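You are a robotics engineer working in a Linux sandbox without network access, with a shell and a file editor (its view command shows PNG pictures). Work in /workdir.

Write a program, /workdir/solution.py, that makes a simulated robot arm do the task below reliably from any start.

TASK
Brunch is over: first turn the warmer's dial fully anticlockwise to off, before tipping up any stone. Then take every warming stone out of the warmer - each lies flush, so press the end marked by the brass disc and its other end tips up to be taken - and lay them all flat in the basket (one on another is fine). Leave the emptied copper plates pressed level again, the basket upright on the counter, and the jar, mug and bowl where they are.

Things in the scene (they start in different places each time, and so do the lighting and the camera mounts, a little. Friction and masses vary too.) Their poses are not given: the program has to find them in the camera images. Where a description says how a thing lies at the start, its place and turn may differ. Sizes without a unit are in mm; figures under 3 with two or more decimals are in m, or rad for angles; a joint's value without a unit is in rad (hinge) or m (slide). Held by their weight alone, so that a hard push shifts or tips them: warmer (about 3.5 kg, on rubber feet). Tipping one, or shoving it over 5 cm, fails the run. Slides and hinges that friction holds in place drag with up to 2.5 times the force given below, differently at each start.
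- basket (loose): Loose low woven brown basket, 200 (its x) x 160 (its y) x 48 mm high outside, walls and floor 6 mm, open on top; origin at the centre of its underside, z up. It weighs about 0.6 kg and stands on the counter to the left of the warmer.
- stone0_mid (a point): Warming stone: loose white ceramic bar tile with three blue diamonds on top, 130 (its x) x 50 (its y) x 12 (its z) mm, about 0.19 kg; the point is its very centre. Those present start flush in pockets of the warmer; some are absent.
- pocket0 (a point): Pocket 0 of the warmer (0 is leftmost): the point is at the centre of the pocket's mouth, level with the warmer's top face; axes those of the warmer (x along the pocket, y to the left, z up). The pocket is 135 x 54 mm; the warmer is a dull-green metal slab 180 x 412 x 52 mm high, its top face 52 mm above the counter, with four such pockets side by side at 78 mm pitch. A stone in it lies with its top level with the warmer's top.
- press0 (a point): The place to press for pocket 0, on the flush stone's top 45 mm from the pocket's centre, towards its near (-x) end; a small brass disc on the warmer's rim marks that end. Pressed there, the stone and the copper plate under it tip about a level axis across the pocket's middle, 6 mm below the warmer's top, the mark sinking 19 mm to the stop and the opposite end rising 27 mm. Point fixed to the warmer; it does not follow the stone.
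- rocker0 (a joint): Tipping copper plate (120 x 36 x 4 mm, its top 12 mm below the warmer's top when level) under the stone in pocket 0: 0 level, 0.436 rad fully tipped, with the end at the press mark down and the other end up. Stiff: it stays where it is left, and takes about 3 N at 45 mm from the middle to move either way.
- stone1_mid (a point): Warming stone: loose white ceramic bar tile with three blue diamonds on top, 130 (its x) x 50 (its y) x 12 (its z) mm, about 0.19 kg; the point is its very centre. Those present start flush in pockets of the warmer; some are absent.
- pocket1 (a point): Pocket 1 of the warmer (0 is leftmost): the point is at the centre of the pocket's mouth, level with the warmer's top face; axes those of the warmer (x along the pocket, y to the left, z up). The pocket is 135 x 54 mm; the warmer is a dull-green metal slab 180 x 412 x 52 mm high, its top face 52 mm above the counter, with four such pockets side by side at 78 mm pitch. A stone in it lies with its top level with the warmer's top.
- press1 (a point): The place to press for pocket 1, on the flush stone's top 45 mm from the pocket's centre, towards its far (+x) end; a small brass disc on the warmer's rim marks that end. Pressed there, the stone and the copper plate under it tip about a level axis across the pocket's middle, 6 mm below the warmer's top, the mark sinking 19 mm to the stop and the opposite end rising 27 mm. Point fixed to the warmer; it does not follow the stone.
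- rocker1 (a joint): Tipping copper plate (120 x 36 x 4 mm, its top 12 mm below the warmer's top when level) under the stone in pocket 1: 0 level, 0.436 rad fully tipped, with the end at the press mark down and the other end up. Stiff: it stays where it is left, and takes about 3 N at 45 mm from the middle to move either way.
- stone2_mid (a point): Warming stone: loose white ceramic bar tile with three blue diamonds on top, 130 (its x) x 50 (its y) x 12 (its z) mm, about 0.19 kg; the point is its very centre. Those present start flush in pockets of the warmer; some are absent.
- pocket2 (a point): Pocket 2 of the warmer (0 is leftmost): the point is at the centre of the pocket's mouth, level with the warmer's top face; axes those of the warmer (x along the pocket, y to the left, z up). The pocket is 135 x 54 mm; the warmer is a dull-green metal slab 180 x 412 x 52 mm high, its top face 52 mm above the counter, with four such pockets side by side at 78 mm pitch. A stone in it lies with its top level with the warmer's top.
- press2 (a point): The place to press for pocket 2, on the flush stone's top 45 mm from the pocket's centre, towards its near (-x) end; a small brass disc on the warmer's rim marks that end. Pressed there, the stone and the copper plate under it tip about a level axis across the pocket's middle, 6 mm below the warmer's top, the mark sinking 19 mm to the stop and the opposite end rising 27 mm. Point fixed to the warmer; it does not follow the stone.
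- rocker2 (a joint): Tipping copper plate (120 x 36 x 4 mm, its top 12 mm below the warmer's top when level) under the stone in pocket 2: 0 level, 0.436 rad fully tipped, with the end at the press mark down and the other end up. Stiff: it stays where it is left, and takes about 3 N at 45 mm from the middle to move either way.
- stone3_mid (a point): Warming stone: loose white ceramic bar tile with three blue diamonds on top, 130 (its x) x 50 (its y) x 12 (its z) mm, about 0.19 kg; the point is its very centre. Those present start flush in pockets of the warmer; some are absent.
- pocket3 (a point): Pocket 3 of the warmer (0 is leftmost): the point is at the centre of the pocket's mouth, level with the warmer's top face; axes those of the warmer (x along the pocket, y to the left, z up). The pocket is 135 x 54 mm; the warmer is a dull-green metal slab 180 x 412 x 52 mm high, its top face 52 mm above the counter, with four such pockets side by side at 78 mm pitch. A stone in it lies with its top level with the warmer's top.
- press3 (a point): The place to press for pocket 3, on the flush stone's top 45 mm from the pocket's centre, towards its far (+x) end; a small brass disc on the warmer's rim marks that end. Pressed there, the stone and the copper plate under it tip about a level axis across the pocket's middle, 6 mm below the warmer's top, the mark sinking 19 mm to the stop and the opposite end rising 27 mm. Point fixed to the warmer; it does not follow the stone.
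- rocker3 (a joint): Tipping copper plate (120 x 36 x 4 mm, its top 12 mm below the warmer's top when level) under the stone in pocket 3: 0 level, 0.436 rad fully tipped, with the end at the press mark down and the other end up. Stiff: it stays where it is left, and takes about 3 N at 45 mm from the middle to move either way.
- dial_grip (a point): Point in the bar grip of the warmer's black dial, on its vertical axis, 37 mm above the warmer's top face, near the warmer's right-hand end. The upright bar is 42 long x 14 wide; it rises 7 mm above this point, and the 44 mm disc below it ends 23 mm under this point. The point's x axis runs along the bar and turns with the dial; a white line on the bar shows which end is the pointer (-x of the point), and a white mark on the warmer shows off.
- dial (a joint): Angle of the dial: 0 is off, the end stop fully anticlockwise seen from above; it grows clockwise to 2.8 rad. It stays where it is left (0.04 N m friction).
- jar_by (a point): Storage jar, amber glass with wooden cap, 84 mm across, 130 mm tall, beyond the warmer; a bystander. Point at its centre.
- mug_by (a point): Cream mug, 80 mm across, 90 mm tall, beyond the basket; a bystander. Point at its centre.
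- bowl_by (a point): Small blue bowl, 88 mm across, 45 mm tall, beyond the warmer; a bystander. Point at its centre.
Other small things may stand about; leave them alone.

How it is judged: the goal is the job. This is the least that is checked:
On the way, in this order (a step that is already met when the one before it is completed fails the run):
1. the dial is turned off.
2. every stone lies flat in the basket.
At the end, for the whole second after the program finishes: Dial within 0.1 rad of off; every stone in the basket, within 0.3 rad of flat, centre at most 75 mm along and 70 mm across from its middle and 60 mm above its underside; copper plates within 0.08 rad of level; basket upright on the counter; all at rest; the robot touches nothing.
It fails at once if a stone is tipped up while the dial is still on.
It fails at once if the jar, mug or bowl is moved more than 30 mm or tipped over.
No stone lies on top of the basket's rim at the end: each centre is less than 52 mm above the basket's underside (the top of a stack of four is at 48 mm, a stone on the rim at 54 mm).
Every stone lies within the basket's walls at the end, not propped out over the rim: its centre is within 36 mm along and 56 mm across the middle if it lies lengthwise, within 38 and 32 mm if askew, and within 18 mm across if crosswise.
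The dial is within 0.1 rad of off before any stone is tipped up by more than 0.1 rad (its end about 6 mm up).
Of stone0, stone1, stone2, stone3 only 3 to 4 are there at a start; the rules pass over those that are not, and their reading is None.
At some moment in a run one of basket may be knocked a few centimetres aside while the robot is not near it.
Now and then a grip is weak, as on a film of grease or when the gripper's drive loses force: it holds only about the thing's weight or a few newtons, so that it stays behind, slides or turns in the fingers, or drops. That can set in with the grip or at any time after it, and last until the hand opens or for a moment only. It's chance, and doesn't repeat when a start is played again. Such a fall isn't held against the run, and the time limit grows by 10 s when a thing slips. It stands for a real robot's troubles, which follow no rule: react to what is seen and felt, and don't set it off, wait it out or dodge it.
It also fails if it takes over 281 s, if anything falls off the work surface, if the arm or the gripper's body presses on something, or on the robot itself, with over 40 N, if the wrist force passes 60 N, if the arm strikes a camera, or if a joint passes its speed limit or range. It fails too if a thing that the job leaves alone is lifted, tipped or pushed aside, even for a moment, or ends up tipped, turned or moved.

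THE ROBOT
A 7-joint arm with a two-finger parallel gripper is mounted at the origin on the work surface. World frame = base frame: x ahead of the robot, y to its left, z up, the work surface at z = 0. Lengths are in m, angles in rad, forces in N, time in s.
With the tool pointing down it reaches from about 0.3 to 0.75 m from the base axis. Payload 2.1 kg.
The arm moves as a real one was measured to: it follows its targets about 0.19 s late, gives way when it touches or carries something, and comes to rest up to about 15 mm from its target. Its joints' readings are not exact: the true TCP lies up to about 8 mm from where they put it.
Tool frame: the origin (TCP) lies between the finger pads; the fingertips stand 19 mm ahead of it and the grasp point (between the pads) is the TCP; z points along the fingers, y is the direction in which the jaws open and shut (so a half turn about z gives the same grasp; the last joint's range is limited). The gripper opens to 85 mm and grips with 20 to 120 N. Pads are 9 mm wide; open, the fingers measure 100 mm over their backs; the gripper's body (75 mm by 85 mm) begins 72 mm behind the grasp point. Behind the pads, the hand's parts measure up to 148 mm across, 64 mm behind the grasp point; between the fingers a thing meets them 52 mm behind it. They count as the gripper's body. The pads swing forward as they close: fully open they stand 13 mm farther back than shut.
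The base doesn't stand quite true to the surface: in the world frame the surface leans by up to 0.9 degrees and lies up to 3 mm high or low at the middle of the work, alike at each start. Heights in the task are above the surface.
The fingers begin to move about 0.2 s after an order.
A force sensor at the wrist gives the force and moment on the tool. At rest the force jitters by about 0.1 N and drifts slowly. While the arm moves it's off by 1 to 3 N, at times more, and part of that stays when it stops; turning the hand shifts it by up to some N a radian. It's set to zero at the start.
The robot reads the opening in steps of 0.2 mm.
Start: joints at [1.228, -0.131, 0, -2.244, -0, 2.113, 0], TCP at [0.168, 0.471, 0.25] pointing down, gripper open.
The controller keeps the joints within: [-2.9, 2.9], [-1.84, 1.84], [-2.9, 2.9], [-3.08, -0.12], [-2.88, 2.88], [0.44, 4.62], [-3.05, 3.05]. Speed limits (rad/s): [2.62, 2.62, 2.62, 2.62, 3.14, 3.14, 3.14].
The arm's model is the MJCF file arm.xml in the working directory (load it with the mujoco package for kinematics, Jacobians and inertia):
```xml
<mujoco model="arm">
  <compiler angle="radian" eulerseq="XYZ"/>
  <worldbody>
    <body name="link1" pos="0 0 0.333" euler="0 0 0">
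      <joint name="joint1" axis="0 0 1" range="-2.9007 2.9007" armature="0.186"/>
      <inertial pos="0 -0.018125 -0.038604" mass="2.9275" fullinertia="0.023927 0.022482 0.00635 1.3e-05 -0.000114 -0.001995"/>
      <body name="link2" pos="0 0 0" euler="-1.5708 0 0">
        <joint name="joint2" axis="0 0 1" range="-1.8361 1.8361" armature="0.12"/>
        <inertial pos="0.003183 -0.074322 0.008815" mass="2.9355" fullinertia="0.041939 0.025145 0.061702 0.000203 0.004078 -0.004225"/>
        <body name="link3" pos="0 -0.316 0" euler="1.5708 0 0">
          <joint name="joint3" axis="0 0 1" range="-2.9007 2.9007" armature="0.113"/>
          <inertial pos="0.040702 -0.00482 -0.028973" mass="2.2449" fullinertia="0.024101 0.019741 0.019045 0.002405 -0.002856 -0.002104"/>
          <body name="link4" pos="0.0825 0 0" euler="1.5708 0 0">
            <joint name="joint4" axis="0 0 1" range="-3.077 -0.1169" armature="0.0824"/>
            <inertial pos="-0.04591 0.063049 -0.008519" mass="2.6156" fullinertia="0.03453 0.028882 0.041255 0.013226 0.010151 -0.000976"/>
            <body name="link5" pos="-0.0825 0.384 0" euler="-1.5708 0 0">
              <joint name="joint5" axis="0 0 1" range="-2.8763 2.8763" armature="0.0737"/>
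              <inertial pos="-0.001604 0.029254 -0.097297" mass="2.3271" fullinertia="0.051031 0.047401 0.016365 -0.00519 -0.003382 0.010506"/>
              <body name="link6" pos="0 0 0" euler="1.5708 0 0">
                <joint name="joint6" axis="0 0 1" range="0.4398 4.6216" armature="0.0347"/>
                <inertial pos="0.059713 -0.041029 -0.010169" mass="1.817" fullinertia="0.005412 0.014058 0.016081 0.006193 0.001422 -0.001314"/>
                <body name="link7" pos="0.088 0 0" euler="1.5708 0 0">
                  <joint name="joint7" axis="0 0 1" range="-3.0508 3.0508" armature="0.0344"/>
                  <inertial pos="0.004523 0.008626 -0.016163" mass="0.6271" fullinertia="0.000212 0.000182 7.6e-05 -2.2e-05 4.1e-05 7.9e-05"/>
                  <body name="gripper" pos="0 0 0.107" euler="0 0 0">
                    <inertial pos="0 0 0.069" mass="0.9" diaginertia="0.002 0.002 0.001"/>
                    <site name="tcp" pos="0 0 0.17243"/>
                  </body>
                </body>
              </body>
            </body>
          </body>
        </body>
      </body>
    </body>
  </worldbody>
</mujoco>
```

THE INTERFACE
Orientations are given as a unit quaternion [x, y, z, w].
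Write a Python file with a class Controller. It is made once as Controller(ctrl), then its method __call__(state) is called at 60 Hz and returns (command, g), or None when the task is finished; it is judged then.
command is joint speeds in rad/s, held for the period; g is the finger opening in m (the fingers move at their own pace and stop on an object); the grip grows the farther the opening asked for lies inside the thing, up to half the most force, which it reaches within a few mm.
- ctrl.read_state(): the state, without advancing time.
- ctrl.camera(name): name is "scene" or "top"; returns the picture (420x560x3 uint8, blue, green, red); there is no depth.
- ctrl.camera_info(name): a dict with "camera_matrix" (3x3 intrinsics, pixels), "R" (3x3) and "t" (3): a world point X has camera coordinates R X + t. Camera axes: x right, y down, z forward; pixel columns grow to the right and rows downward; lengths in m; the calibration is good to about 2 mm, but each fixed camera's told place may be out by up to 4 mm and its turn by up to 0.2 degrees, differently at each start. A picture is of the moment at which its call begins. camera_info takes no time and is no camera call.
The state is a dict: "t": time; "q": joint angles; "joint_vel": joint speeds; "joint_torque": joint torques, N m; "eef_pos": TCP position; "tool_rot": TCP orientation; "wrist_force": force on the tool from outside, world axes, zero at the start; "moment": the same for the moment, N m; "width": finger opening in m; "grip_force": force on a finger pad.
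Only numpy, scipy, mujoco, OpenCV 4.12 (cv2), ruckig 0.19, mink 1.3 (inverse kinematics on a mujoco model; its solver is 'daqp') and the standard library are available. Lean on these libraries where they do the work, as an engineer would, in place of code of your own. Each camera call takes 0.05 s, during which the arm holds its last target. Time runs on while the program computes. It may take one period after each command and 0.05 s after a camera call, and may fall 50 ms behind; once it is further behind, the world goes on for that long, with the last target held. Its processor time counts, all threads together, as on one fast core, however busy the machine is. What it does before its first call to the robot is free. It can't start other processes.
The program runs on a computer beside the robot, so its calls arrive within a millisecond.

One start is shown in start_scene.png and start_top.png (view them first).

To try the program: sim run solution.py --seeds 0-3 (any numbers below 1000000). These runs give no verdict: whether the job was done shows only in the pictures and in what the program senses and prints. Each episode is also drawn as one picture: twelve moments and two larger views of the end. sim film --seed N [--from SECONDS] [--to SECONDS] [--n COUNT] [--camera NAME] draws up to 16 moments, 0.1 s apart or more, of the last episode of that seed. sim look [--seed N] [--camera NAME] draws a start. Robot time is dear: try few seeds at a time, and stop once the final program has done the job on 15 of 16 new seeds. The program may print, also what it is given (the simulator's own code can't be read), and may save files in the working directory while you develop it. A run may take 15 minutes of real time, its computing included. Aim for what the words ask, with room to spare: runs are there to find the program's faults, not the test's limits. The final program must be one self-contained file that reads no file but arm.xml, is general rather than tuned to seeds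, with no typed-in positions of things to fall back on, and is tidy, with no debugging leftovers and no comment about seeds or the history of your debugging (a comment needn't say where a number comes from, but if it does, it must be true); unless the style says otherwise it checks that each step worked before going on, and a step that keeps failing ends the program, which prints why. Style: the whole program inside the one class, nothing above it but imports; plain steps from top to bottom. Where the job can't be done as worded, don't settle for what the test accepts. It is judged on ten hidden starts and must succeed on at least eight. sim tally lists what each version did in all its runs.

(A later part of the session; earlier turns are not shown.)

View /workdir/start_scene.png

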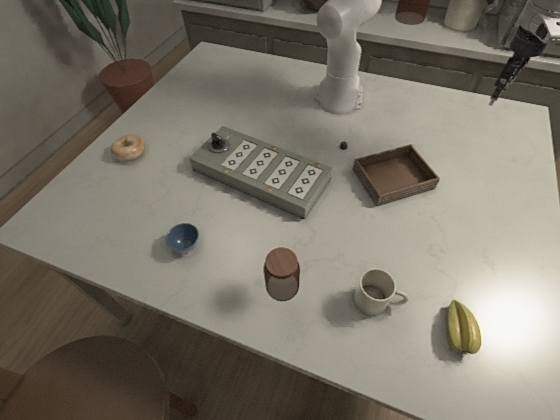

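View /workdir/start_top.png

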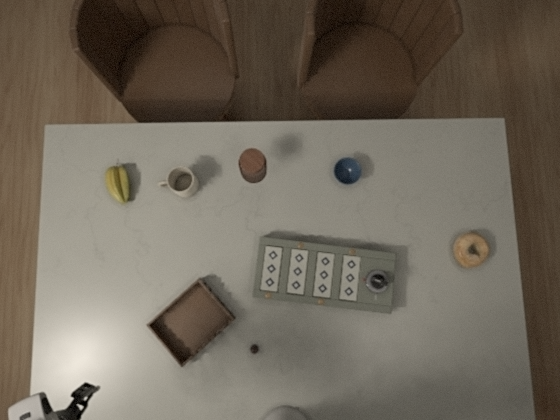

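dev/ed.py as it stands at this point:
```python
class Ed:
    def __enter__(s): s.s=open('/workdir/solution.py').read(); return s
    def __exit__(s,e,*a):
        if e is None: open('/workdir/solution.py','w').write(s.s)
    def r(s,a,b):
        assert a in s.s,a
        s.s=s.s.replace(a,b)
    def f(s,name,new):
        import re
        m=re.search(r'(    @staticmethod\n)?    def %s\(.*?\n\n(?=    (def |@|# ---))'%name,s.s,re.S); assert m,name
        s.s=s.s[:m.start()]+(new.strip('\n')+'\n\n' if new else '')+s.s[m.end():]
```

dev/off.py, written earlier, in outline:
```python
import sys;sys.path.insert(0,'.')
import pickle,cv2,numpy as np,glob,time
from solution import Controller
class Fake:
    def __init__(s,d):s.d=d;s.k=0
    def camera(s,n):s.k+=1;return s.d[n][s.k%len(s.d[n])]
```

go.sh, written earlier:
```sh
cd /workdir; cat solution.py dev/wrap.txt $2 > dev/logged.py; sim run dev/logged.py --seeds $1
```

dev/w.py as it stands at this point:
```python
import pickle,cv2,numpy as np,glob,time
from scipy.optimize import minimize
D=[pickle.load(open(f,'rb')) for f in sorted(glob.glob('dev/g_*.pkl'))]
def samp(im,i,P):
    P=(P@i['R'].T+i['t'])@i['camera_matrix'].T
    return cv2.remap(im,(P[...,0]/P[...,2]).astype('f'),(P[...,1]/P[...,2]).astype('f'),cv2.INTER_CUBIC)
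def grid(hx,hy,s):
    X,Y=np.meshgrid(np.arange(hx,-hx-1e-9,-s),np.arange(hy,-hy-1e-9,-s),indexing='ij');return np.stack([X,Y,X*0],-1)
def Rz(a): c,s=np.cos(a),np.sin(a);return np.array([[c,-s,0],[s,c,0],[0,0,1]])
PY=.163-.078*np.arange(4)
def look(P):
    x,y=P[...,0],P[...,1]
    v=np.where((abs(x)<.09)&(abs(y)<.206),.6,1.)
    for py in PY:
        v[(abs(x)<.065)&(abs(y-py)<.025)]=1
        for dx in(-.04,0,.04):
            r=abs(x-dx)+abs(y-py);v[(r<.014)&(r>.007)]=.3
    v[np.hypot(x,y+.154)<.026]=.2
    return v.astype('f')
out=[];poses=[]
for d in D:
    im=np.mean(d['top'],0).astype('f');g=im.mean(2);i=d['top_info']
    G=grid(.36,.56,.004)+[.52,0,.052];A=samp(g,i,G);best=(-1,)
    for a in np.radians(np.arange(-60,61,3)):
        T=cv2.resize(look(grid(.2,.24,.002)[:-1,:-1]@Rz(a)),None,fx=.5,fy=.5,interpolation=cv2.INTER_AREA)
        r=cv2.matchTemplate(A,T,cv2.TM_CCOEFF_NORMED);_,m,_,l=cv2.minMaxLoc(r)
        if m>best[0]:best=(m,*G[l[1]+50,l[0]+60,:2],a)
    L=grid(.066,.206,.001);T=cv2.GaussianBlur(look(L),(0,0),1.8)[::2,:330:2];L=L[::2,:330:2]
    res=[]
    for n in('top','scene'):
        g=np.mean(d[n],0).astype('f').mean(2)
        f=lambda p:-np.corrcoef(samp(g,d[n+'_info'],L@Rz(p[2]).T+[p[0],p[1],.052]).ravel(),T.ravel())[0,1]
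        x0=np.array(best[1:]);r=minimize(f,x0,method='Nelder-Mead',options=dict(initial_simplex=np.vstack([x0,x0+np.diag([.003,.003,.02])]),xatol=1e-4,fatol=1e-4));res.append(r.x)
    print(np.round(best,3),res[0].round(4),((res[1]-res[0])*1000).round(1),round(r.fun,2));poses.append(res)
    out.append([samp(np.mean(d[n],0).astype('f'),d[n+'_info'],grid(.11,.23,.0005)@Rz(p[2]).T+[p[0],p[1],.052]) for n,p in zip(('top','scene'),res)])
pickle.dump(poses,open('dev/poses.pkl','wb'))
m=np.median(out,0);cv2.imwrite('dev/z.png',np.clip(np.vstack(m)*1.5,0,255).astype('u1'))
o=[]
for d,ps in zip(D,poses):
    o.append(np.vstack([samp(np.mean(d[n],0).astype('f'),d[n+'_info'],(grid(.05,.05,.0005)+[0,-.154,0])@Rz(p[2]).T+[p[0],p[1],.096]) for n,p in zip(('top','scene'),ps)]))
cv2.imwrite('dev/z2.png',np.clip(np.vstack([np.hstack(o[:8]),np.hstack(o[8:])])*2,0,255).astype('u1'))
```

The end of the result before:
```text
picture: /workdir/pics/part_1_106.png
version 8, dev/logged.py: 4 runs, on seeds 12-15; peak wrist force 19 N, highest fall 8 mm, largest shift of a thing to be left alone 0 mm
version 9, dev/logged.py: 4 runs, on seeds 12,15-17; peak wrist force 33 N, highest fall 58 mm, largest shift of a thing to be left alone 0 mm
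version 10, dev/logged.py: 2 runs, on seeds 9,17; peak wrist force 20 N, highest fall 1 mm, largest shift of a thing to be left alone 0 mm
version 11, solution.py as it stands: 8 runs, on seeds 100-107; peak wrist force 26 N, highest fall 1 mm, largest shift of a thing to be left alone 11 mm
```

```bash
cd /workdir/dev; python - <<'E'
from ed import Ed
with Ed() as e:
    e.r('''        self.arm = mink.Conf''','''        self.model.joint("joint4").range[1] = -0.65     # past straight, the elbow would bend the wrong way
        self.arm = mink.Conf''')
    e.r('''                      100 * (reach - 0.73),                                         # arm stretched out
''','''                      150 * (reach - 0.73),                                         # arm stretched out
''')
    e.r('''            return abs(pose[3] - self.ref[3]) + 10 * abs(pose[4] - grip.pitch) + np.maximum(excess, 0).sum()
''','''            askew, tilted = abs(np.sin(pose[3] - aim[3])), abs(pose[4] - grip.pitch)
            return abs(pose[3] - self.ref[3]) + 10 * (askew + tilted) + np.maximum(excess, 0).sum()
''')
    e.r('''        yaw = self.nearest_half_turn(aim[3], aim)
        options = itertools.product((yaw - np.pi, yaw, yaw + np.pi), (1, 0.85, 0.7, 0.55, 0.4))
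''','''        yaws = self.nearest_half_turn(aim[3], aim) + np.add.outer([-np.pi, 0, np.pi], [-0.3, 0, 0.3]).ravel()
        options = itertools.product(yaws, (1, 0.85, 0.7, 0.55, 0.4, 0.2))
''')
    e.r('''It leans less where that would be awkward;
        the stone's free end then lands first.''','''Where that would be awkward it lays the stone a little
        askew, or leans less, so that the stone's free end lands first.''')
    e.r('''        yield from self.settle(tolerance)
''','''        yield from self.settle(tolerance)
        if np.linalg.norm((self.pose() - goal)[:3]) > 0.04:
            raise RuntimeError("the arm did not get to where it was sent")
''')
E
cat > kin2.py <<'E'
import sys;sys.path.insert(0,'.');sys.path.insert(0,'dev')
from off import *
from types import SimpleNamespace as NS
rng=np.random.default_rng(int(sys.argv[1]));W=pickle.load(open('dev/W.pkl','rb'));d=pickle.load(open('dev/g_00.pkl','rb'));c=Controller(Fake(d));R=[]
def fk():
    T=c.arm.get_transform_frame_to_world('tcp','site');c.state=dict(eef_pos=T.translation(),tool_rot=np.roll(T.rotation().wxyz,-1),q=c.arm.q)
for n in range(150):
    c.warmer=W[rng.integers(16)][0];c.basket=np.r_[rng.uniform(.28,.63),rng.uniform(.2,.5),0,rng.uniform(0,3.14),0,0];p=rng.integers(4)
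    if np.hypot(*c.basket[:2])>.77:continue
    c.state=d['st'];c.start_servo();s=c.tipped_pose(p);h=c.grasp_pose(s,-c.PRESS_SIDE[p]*.044,0,0);g=NS(centre=c.to_local(h,s[:3]),pitch=-s[4]);h[2]=.14
    for v in c.move(h,.4,c.SOFT):fk()
    pose=c.laying_pose(c.choose_spot(),g);e=0;Q=[]
    for goal,sp in((np.r_[pose[:2],.12,pose[3:]],.18),(pose,.1),(np.r_[pose[:2],.175,pose[3:]],.3),(c.lookout,.4)):
        for v in c.move(goal,sp,c.SOFT,bow=.2*(sp==.18)):fk();e=max(e,np.linalg.norm((c.pose()-c.ref)[:3]));Q.append(c.arm.q)
    Q=np.array(Q);R.append([np.hypot(*c.basket[:2]),e,abs(pose[4]),abs(np.sin(pose[3]-c.basket[3])),abs(Q[:,6]).max(),Q[:,3].max(),abs(Q[:,4]).max(),abs(Q[-1]-d['st']['q']).max()])
R=np.array(R);print(len(R),'max',R.max(0),'lean<.2',(R[:,2]<.2).mean(),'askew',(R[:,3]>.1).mean());print(R[(R[:,1]>.003)|(R[:,4]>2.85)])
E
cd ..; export OMP_NUM_THREADS=1; for a in 1 2 3 4; do python dev/kin2.py $a > dev/k_$a.txt 2>&1 & done; wait; cat dev/k_*; rm dev/k_*
```

```text
149 max [ 0.758  0.006  0.436  0.296  2.849 -1.26   1.372  0.523] lean<.2 0.0738255033557047 askew 0.03355704697986577
[[ 0.587  0.006  0.436  0.     0.81  -2.19   0.74   0.188]
 [ 0.537  0.005  0.436  0.     2.041 -2.186  1.335  0.232]
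 [ 0.59   0.005  0.436  0.     0.866 -2.077  0.765  0.199]]
149 max [ 0.751  0.019  0.436  0.296  2.824 -1.275  1.467  0.616] lean<.2 0.08053691275167785 askew 0.040268456375838924
[[ 0.649  0.019  0.436  0.     1.715 -2.05   0.632  0.52 ]
 [ 0.579  0.016  0.436  0.     1.837 -2.186  1.304  0.202]
 [ 0.688  0.008  0.436  0.     1.73  -1.803  0.578  0.318]
 [ 0.574  0.006  0.436  0.     1.982 -1.878  0.695  0.616]]
150 max [ 0.768  0.009  0.436  0.296  2.766 -1.019  1.526  1.151] lean<.2 0.07333333333333333 askew 0.006666666666666667
[[ 0.393  0.004  0.436  0.     2.585 -2.219  0.73   1.151]
 [ 0.585  0.009  0.436  0.     0.941 -2.146  0.855  0.187]]
148 max [ 0.757  0.003  0.436  0.296  2.786 -1.254  1.41   0.402] lean<.2 0.08783783783783784 askew 0.0472972972972973
[]
```

```bash
cd /workdir; rm -f dev/log_*; sh dev/go.sh 106 | grep -v tip_up; sim tally | tail -2
```

```text
seed 106: ran (140.7 s, 4.6 s of it while the program computed)
  peaks (forces smoothed over 0.04 s; joint_speed as a share of its limit): {'wrist_N': 17.75, 'joint_speed': 0.55}
  printed:
    0.0 log 561_128 [ 0.561 -0.128 -0.149]
    0.0 basket {} [0.52  0.444 0.544]
    0.0 dial 2.49
    16.1 turn_dial True
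    19.6 stones flush0 flush1 flush3 off [ 2.9 -2.4  0. ] [0. 0.]
    19.6 dial 0.03
    32.9 WEAK in take/take_from_pocket/move
    The stone is slipping in the fingers; putting it back.
    37.0 stones tipped0 flush1 flush3 off [ 2.7 -1.3  2.5] [0. 0.]
    The stone did not reach the basket; trying again.
    53.4 set_down descend True 48.5
    57.5 basket {} [0.515 0.417 0.549]
    57.5 stones basket[-2.  3. 16.][-2.61  0.   -0.  ] flush1 flush3 off [ 2.8 -0.7  2.5] [0. 0.]
    66.1 level_plates touch 7.3 bottom -12.1
    86.8 set_down descend True 44.6
    90.7 stones basket[ 2. -8. 28.][ 0.55 -0.   -0.  ] flush3 off [ 4.6 -0.9  2.9] [0. 0.]
    99.0 level_plates touch 10.8 bottom -12.4
    122.7 set_down descend True 43.5
    126.6 stones basket[  2. -10.  39.][0.53 0.   0.  ] off [ 5.2 -1.   2.8] [-3.3  3. ]
    135.1 level_plates touch 10.3 bottom -12.4
    138.5 stones basket[  2. -10.  39.][0.53 0.   0.  ] off [ 5.2 -1.   2.8] [-5.4  5. ]
    Done: dial off, 3 stones in the basket, plates level.
seed 106 drawn, picture: /workdir/pics/film_48_106.png
1 run
version 12, dev/logged.py: 1 runs, on seeds 106; peak wrist force 18 N, highest fall 0 mm, largest shift of a thing to be left alone 0 mm
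The program as it stands hasn't run.
```

```bash
cd /workdir; sim run solution.py --seeds 200-215 | grep -v 'drawn\|printed'; sim tally | tail -1
```

```text
seed 200: ran (134.02 s, 2.84 s of it while the program computed)
  peaks (forces smoothed over 0.04 s; joint_speed as a share of its limit): {'wrist_N': 19.45, 'joint_speed': 0.55}
    Done: dial off, 3 stones in the basket, plates level.
seed 201: ran (134.68 s, 3.32 s of it while the program computed)
  peaks (forces smoothed over 0.04 s; joint_speed as a share of its limit): {'wrist_N': 18.77, 'joint_speed': 0.52}
    The stone is slipping in the fingers; putting it back.
    The stone did not reach the basket; trying again.
    Done: dial off, 3 stones in the basket, plates level.
seed 202: ran (158.1 s, 3.5 s of it while the program computed)
  peaks (forces smoothed over 0.04 s; joint_speed as a share of its limit): {'wrist_N': 19.24, 'joint_speed': 0.54}
    Done: dial off, 4 stones in the basket, plates level.
seed 203: ran (174.3 s, 5.1 s of it while the program computed)
  peaks (forces smoothed over 0.04 s; joint_speed as a share of its limit): {'wrist_N': 20.2, 'joint_speed': 0.53}
    The stone is slipping in the fingers; putting it back.
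    The stone did not reach the basket; trying again.
    Done: dial off, 4 stones in the basket, plates level.
seed 204: ran (166.01 s, 4.04 s of it while the program computed)
  peaks (forces smoothed over 0.04 s; joint_speed as a share of its limit): {'wrist_N': 18.65, 'joint_speed': 0.52}
    The stone is slipping in the fingers; putting it back.
    The stone did not reach the basket; trying again.
    Done: dial off, 4 stones in the basket, plates level.
seed 205: ran (163.42 s, 6.69 s of it while the program computed)
  peaks (forces smoothed over 0.04 s; joint_speed as a share of its limit): {'wrist_N': 18.63, 'joint_speed': 0.58}
    The stone did not reach the basket; trying again.
    The stone did not reach the basket; trying again.
    The stone did not reach the basket; trying again.
    The stone did not reach the basket; trying again.
    The stone did not reach the basket; trying again.
    The stone did not reach the basket; trying again.
    Stopped: a stone could not be brought to the basket
seed 206: ran (167.42 s, 4.12 s of it while the program computed)
  peaks (forces smoothed over 0.04 s; joint_speed as a share of its limit): {'wrist_N': 20.3, 'joint_speed': 0.54}
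    The stone is slipping in the fingers; putting it back.
    The stone did not reach the basket; trying again.
    Done: dial off, 4 stones in the basket, plates level.
seed 207: ran (130.35 s, 3.23 s of it while the program computed)
  peaks (forces smoothed over 0.04 s; joint_speed as a share of its limit): {'wrist_N': 19.83, 'joint_speed': 0.54}
    Done: dial off, 3 stones in the basket, plates level.
seed 208: ran (195.04 s, 5.66 s of it while the program computed)
  peaks (forces smoothed over 0.04 s; joint_speed as a share of its limit): {'wrist_N': 18.9, 'joint_speed': 0.51}
    The stone is slipping in the fingers; putting it back.
    The stone did not reach the basket; trying again.
    The stone is slipping in the fingers; putting it back.
    The stone did not reach the basket; trying again.
    The stone is slipping in the fingers; putting it back.
    The stone did not reach the basket; trying again.
    Done: dial off, 4 stones in the basket, plates level.
seed 209: ran (186.6 s, 4.62 s of it while the program computed)
  peaks (forces smoothed over 0.04 s; joint_speed as a share of its limit): {'wrist_N': 18.19, 'joint_speed': 0.46}
    The stone is slipping in the fingers; putting it back.
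    The stone did not reach the basket; trying again.
    The stone is slipping in the fingers; putting it back.
    The stone did not reach the basket; trying again.
    The stone hangs in the fingers; laying it over.
    Done: dial off, 4 stones in the basket, plates level.
seed 210: ran (139.69 s, 3.34 s of it while the program computed)
  peaks (forces smoothed over 0.04 s; joint_speed as a share of its limit): {'wrist_N': 18.29, 'joint_speed': 0.57}
    The stone is slipping in the fingers; putting it back.
    The stone did not reach the basket; trying again.
    Done: dial off, 3 stones in the basket, plates level.
seed 211: ran (182.61 s, 4.31 s of it while the program computed)
  peaks (forces smoothed over 0.04 s; joint_speed as a share of its limit): {'wrist_N': 19.8, 'joint_speed': 0.48}
    The stone is slipping in the fingers; putting it back.
    The stone did not reach the basket; trying again.
    Done: dial off, 4 stones in the basket, plates level.
seed 212: ran (127.52 s, 2.92 s of it while the program computed)
  peaks (forces smoothed over 0.04 s; joint_speed as a share of its limit): {'wrist_N': 20.44, 'joint_speed': 0.54}
    Done: dial off, 3 stones in the basket, plates level.
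seed 213: ran (160.72 s, 3.42 s of it while the program computed)
  peaks (forces smoothed over 0.04 s; joint_speed as a share of its limit): {'wrist_N': 20.58, 'joint_speed': 0.5}
    Done: dial off, 4 stones in the basket, plates level.
seed 214: ran (130.78 s, 2.95 s of it while the program computed)
  peaks (forces smoothed over 0.04 s; joint_speed as a share of its limit): {'wrist_N': 19.41, 'joint_speed': 0.54}
    Done: dial off, 3 stones in the basket, plates level.
seed 215: ran (178.88 s, 4.45 s of it while the program computed)
  peaks (forces smoothed over 0.04 s; joint_speed as a share of its limit): {'wrist_N': 18.72, 'joint_speed': 0.49}
    The stone is slipping in the fingers; putting it back.
    The stone did not reach the basket; trying again.
    Done: dial off, 4 stones in the basket, plates level.
16 run
version 13, solution.py as it stands: 16 runs, on seeds 200-215; peak wrist force 21 N, highest fall 4 mm, largest shift of a thing to be left alone 0 mm
```

```bash
cd /workdir; python - <<'E'
import cv2,glob,numpy as np
F=[sorted(glob.glob('pics/film_*_%d.png'%s))[-1] for s in range(200,216)];print(F[5])
o=[]
for f in F:
    im=cv2.resize(cv2.imread(f)[675+115:675+385,70:490],None,fx=1.25,fy=1.25,interpolation=cv2.INTER_CUBIC);im=cv2.convertScaleAbs(im,alpha=1.35);cv2.putText(im,f[-7:-4],(5,330),0,.7,(0,0,255),2);o.append(im)
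cv2.imwrite('dev/z.png',np.vstack([np.hstack(o[i:i+4]) for i in range(0,16,4)]));cv2.imwrite('dev/z2.png',cv2.imread(F[5]))
E
```

View /workdir/dev/z.png

View /workdir/dev/z2.png

```text
pics/film_64_205.png
```

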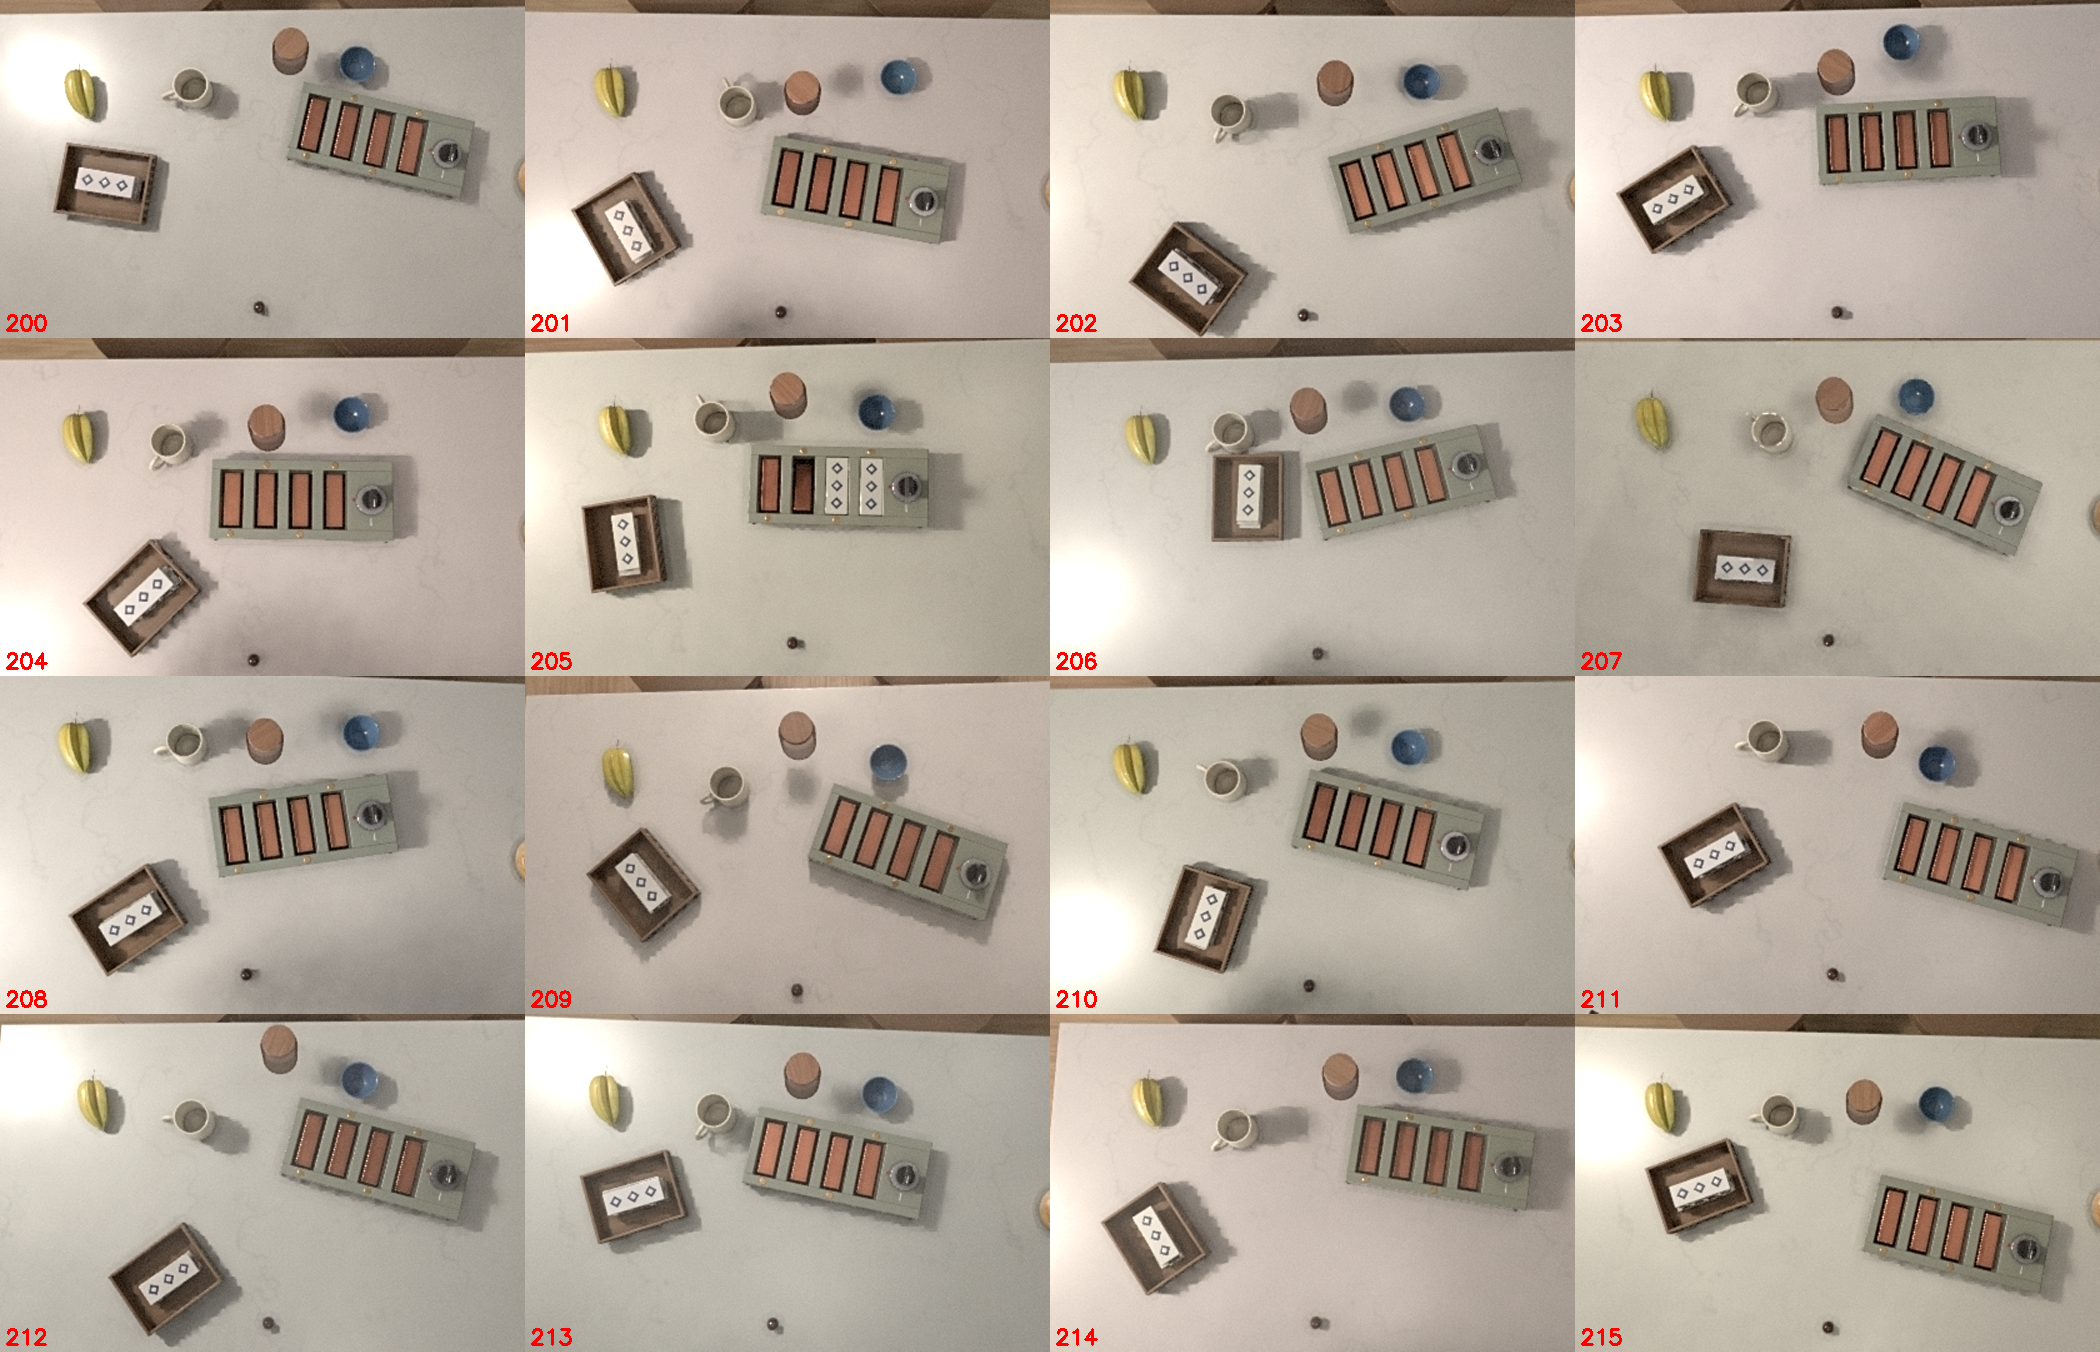

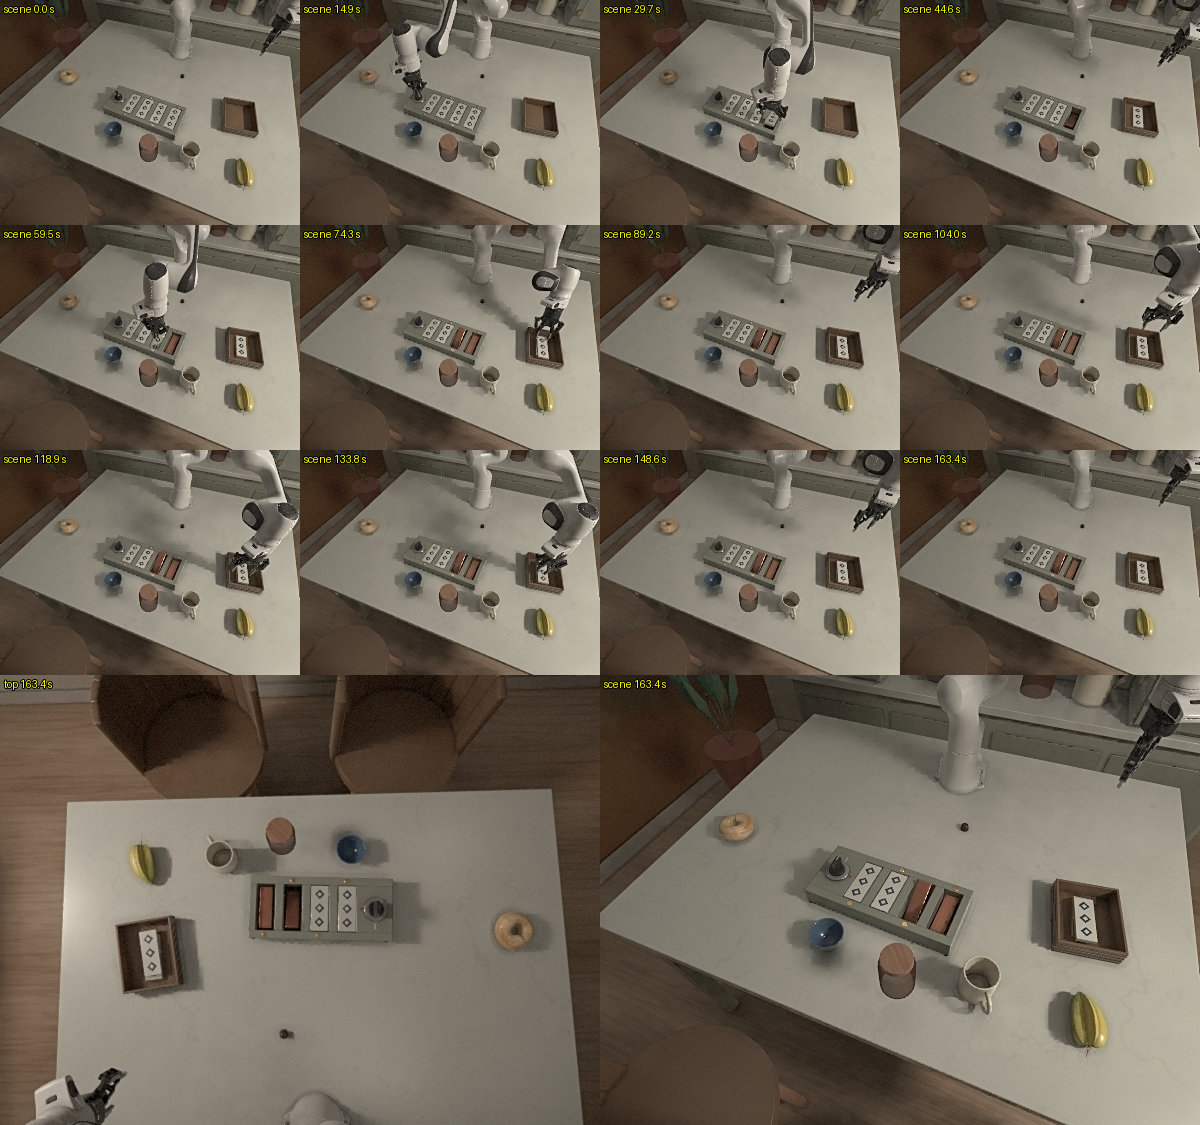

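```bash
cd /workdir; sim film --seed 205 --from 72 --to 92 --n 12 --camera scene; cp $(ls -t pics/part_*_205.png | head -1) dev/z.png; sim tally | tail -2; grep -n -i 'seed\|debug\|pickle' solution.py; wc -l solution.py
```

View /workdir/dev/z.png

```text
picture: /workdir/pics/part_2_205.png
version 12, dev/logged.py: 1 runs, on seeds 106; peak wrist force 18 N, highest fall 0 mm, largest shift of a thing to be left alone 0 mm
version 13, solution.py as it stands: 16 runs, on seeds 200-215; peak wrist force 21 N, highest fall 4 mm, largest shift of a thing to be left alone 0 mm
968 solution.py
```

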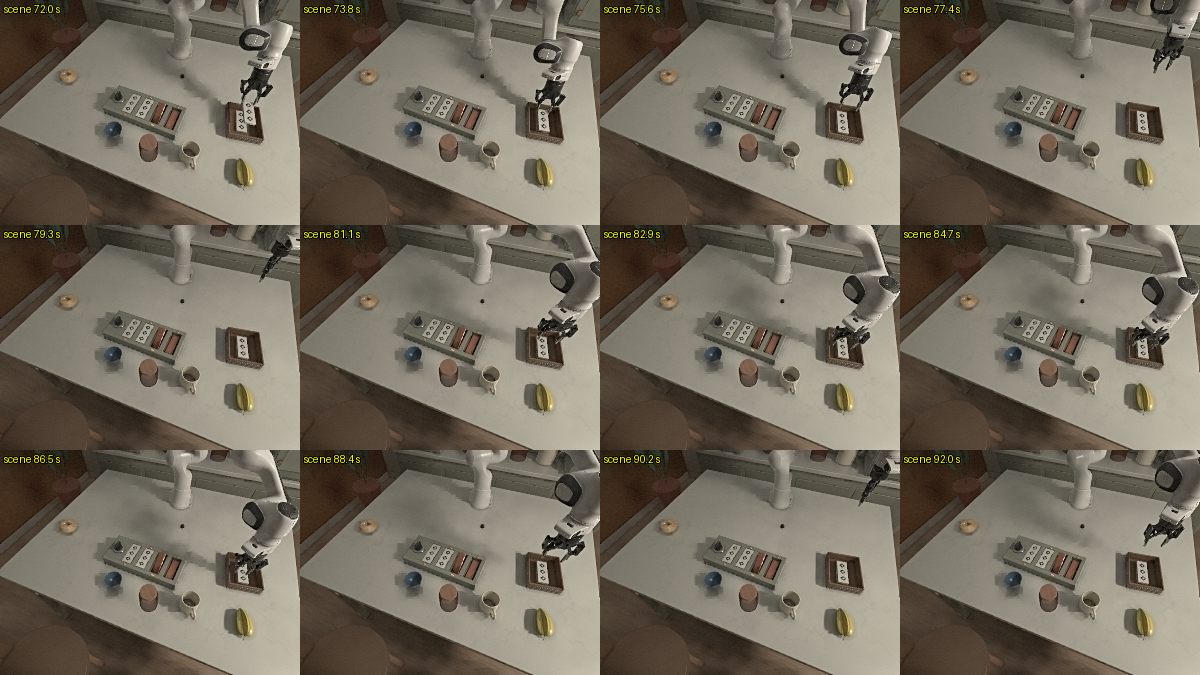

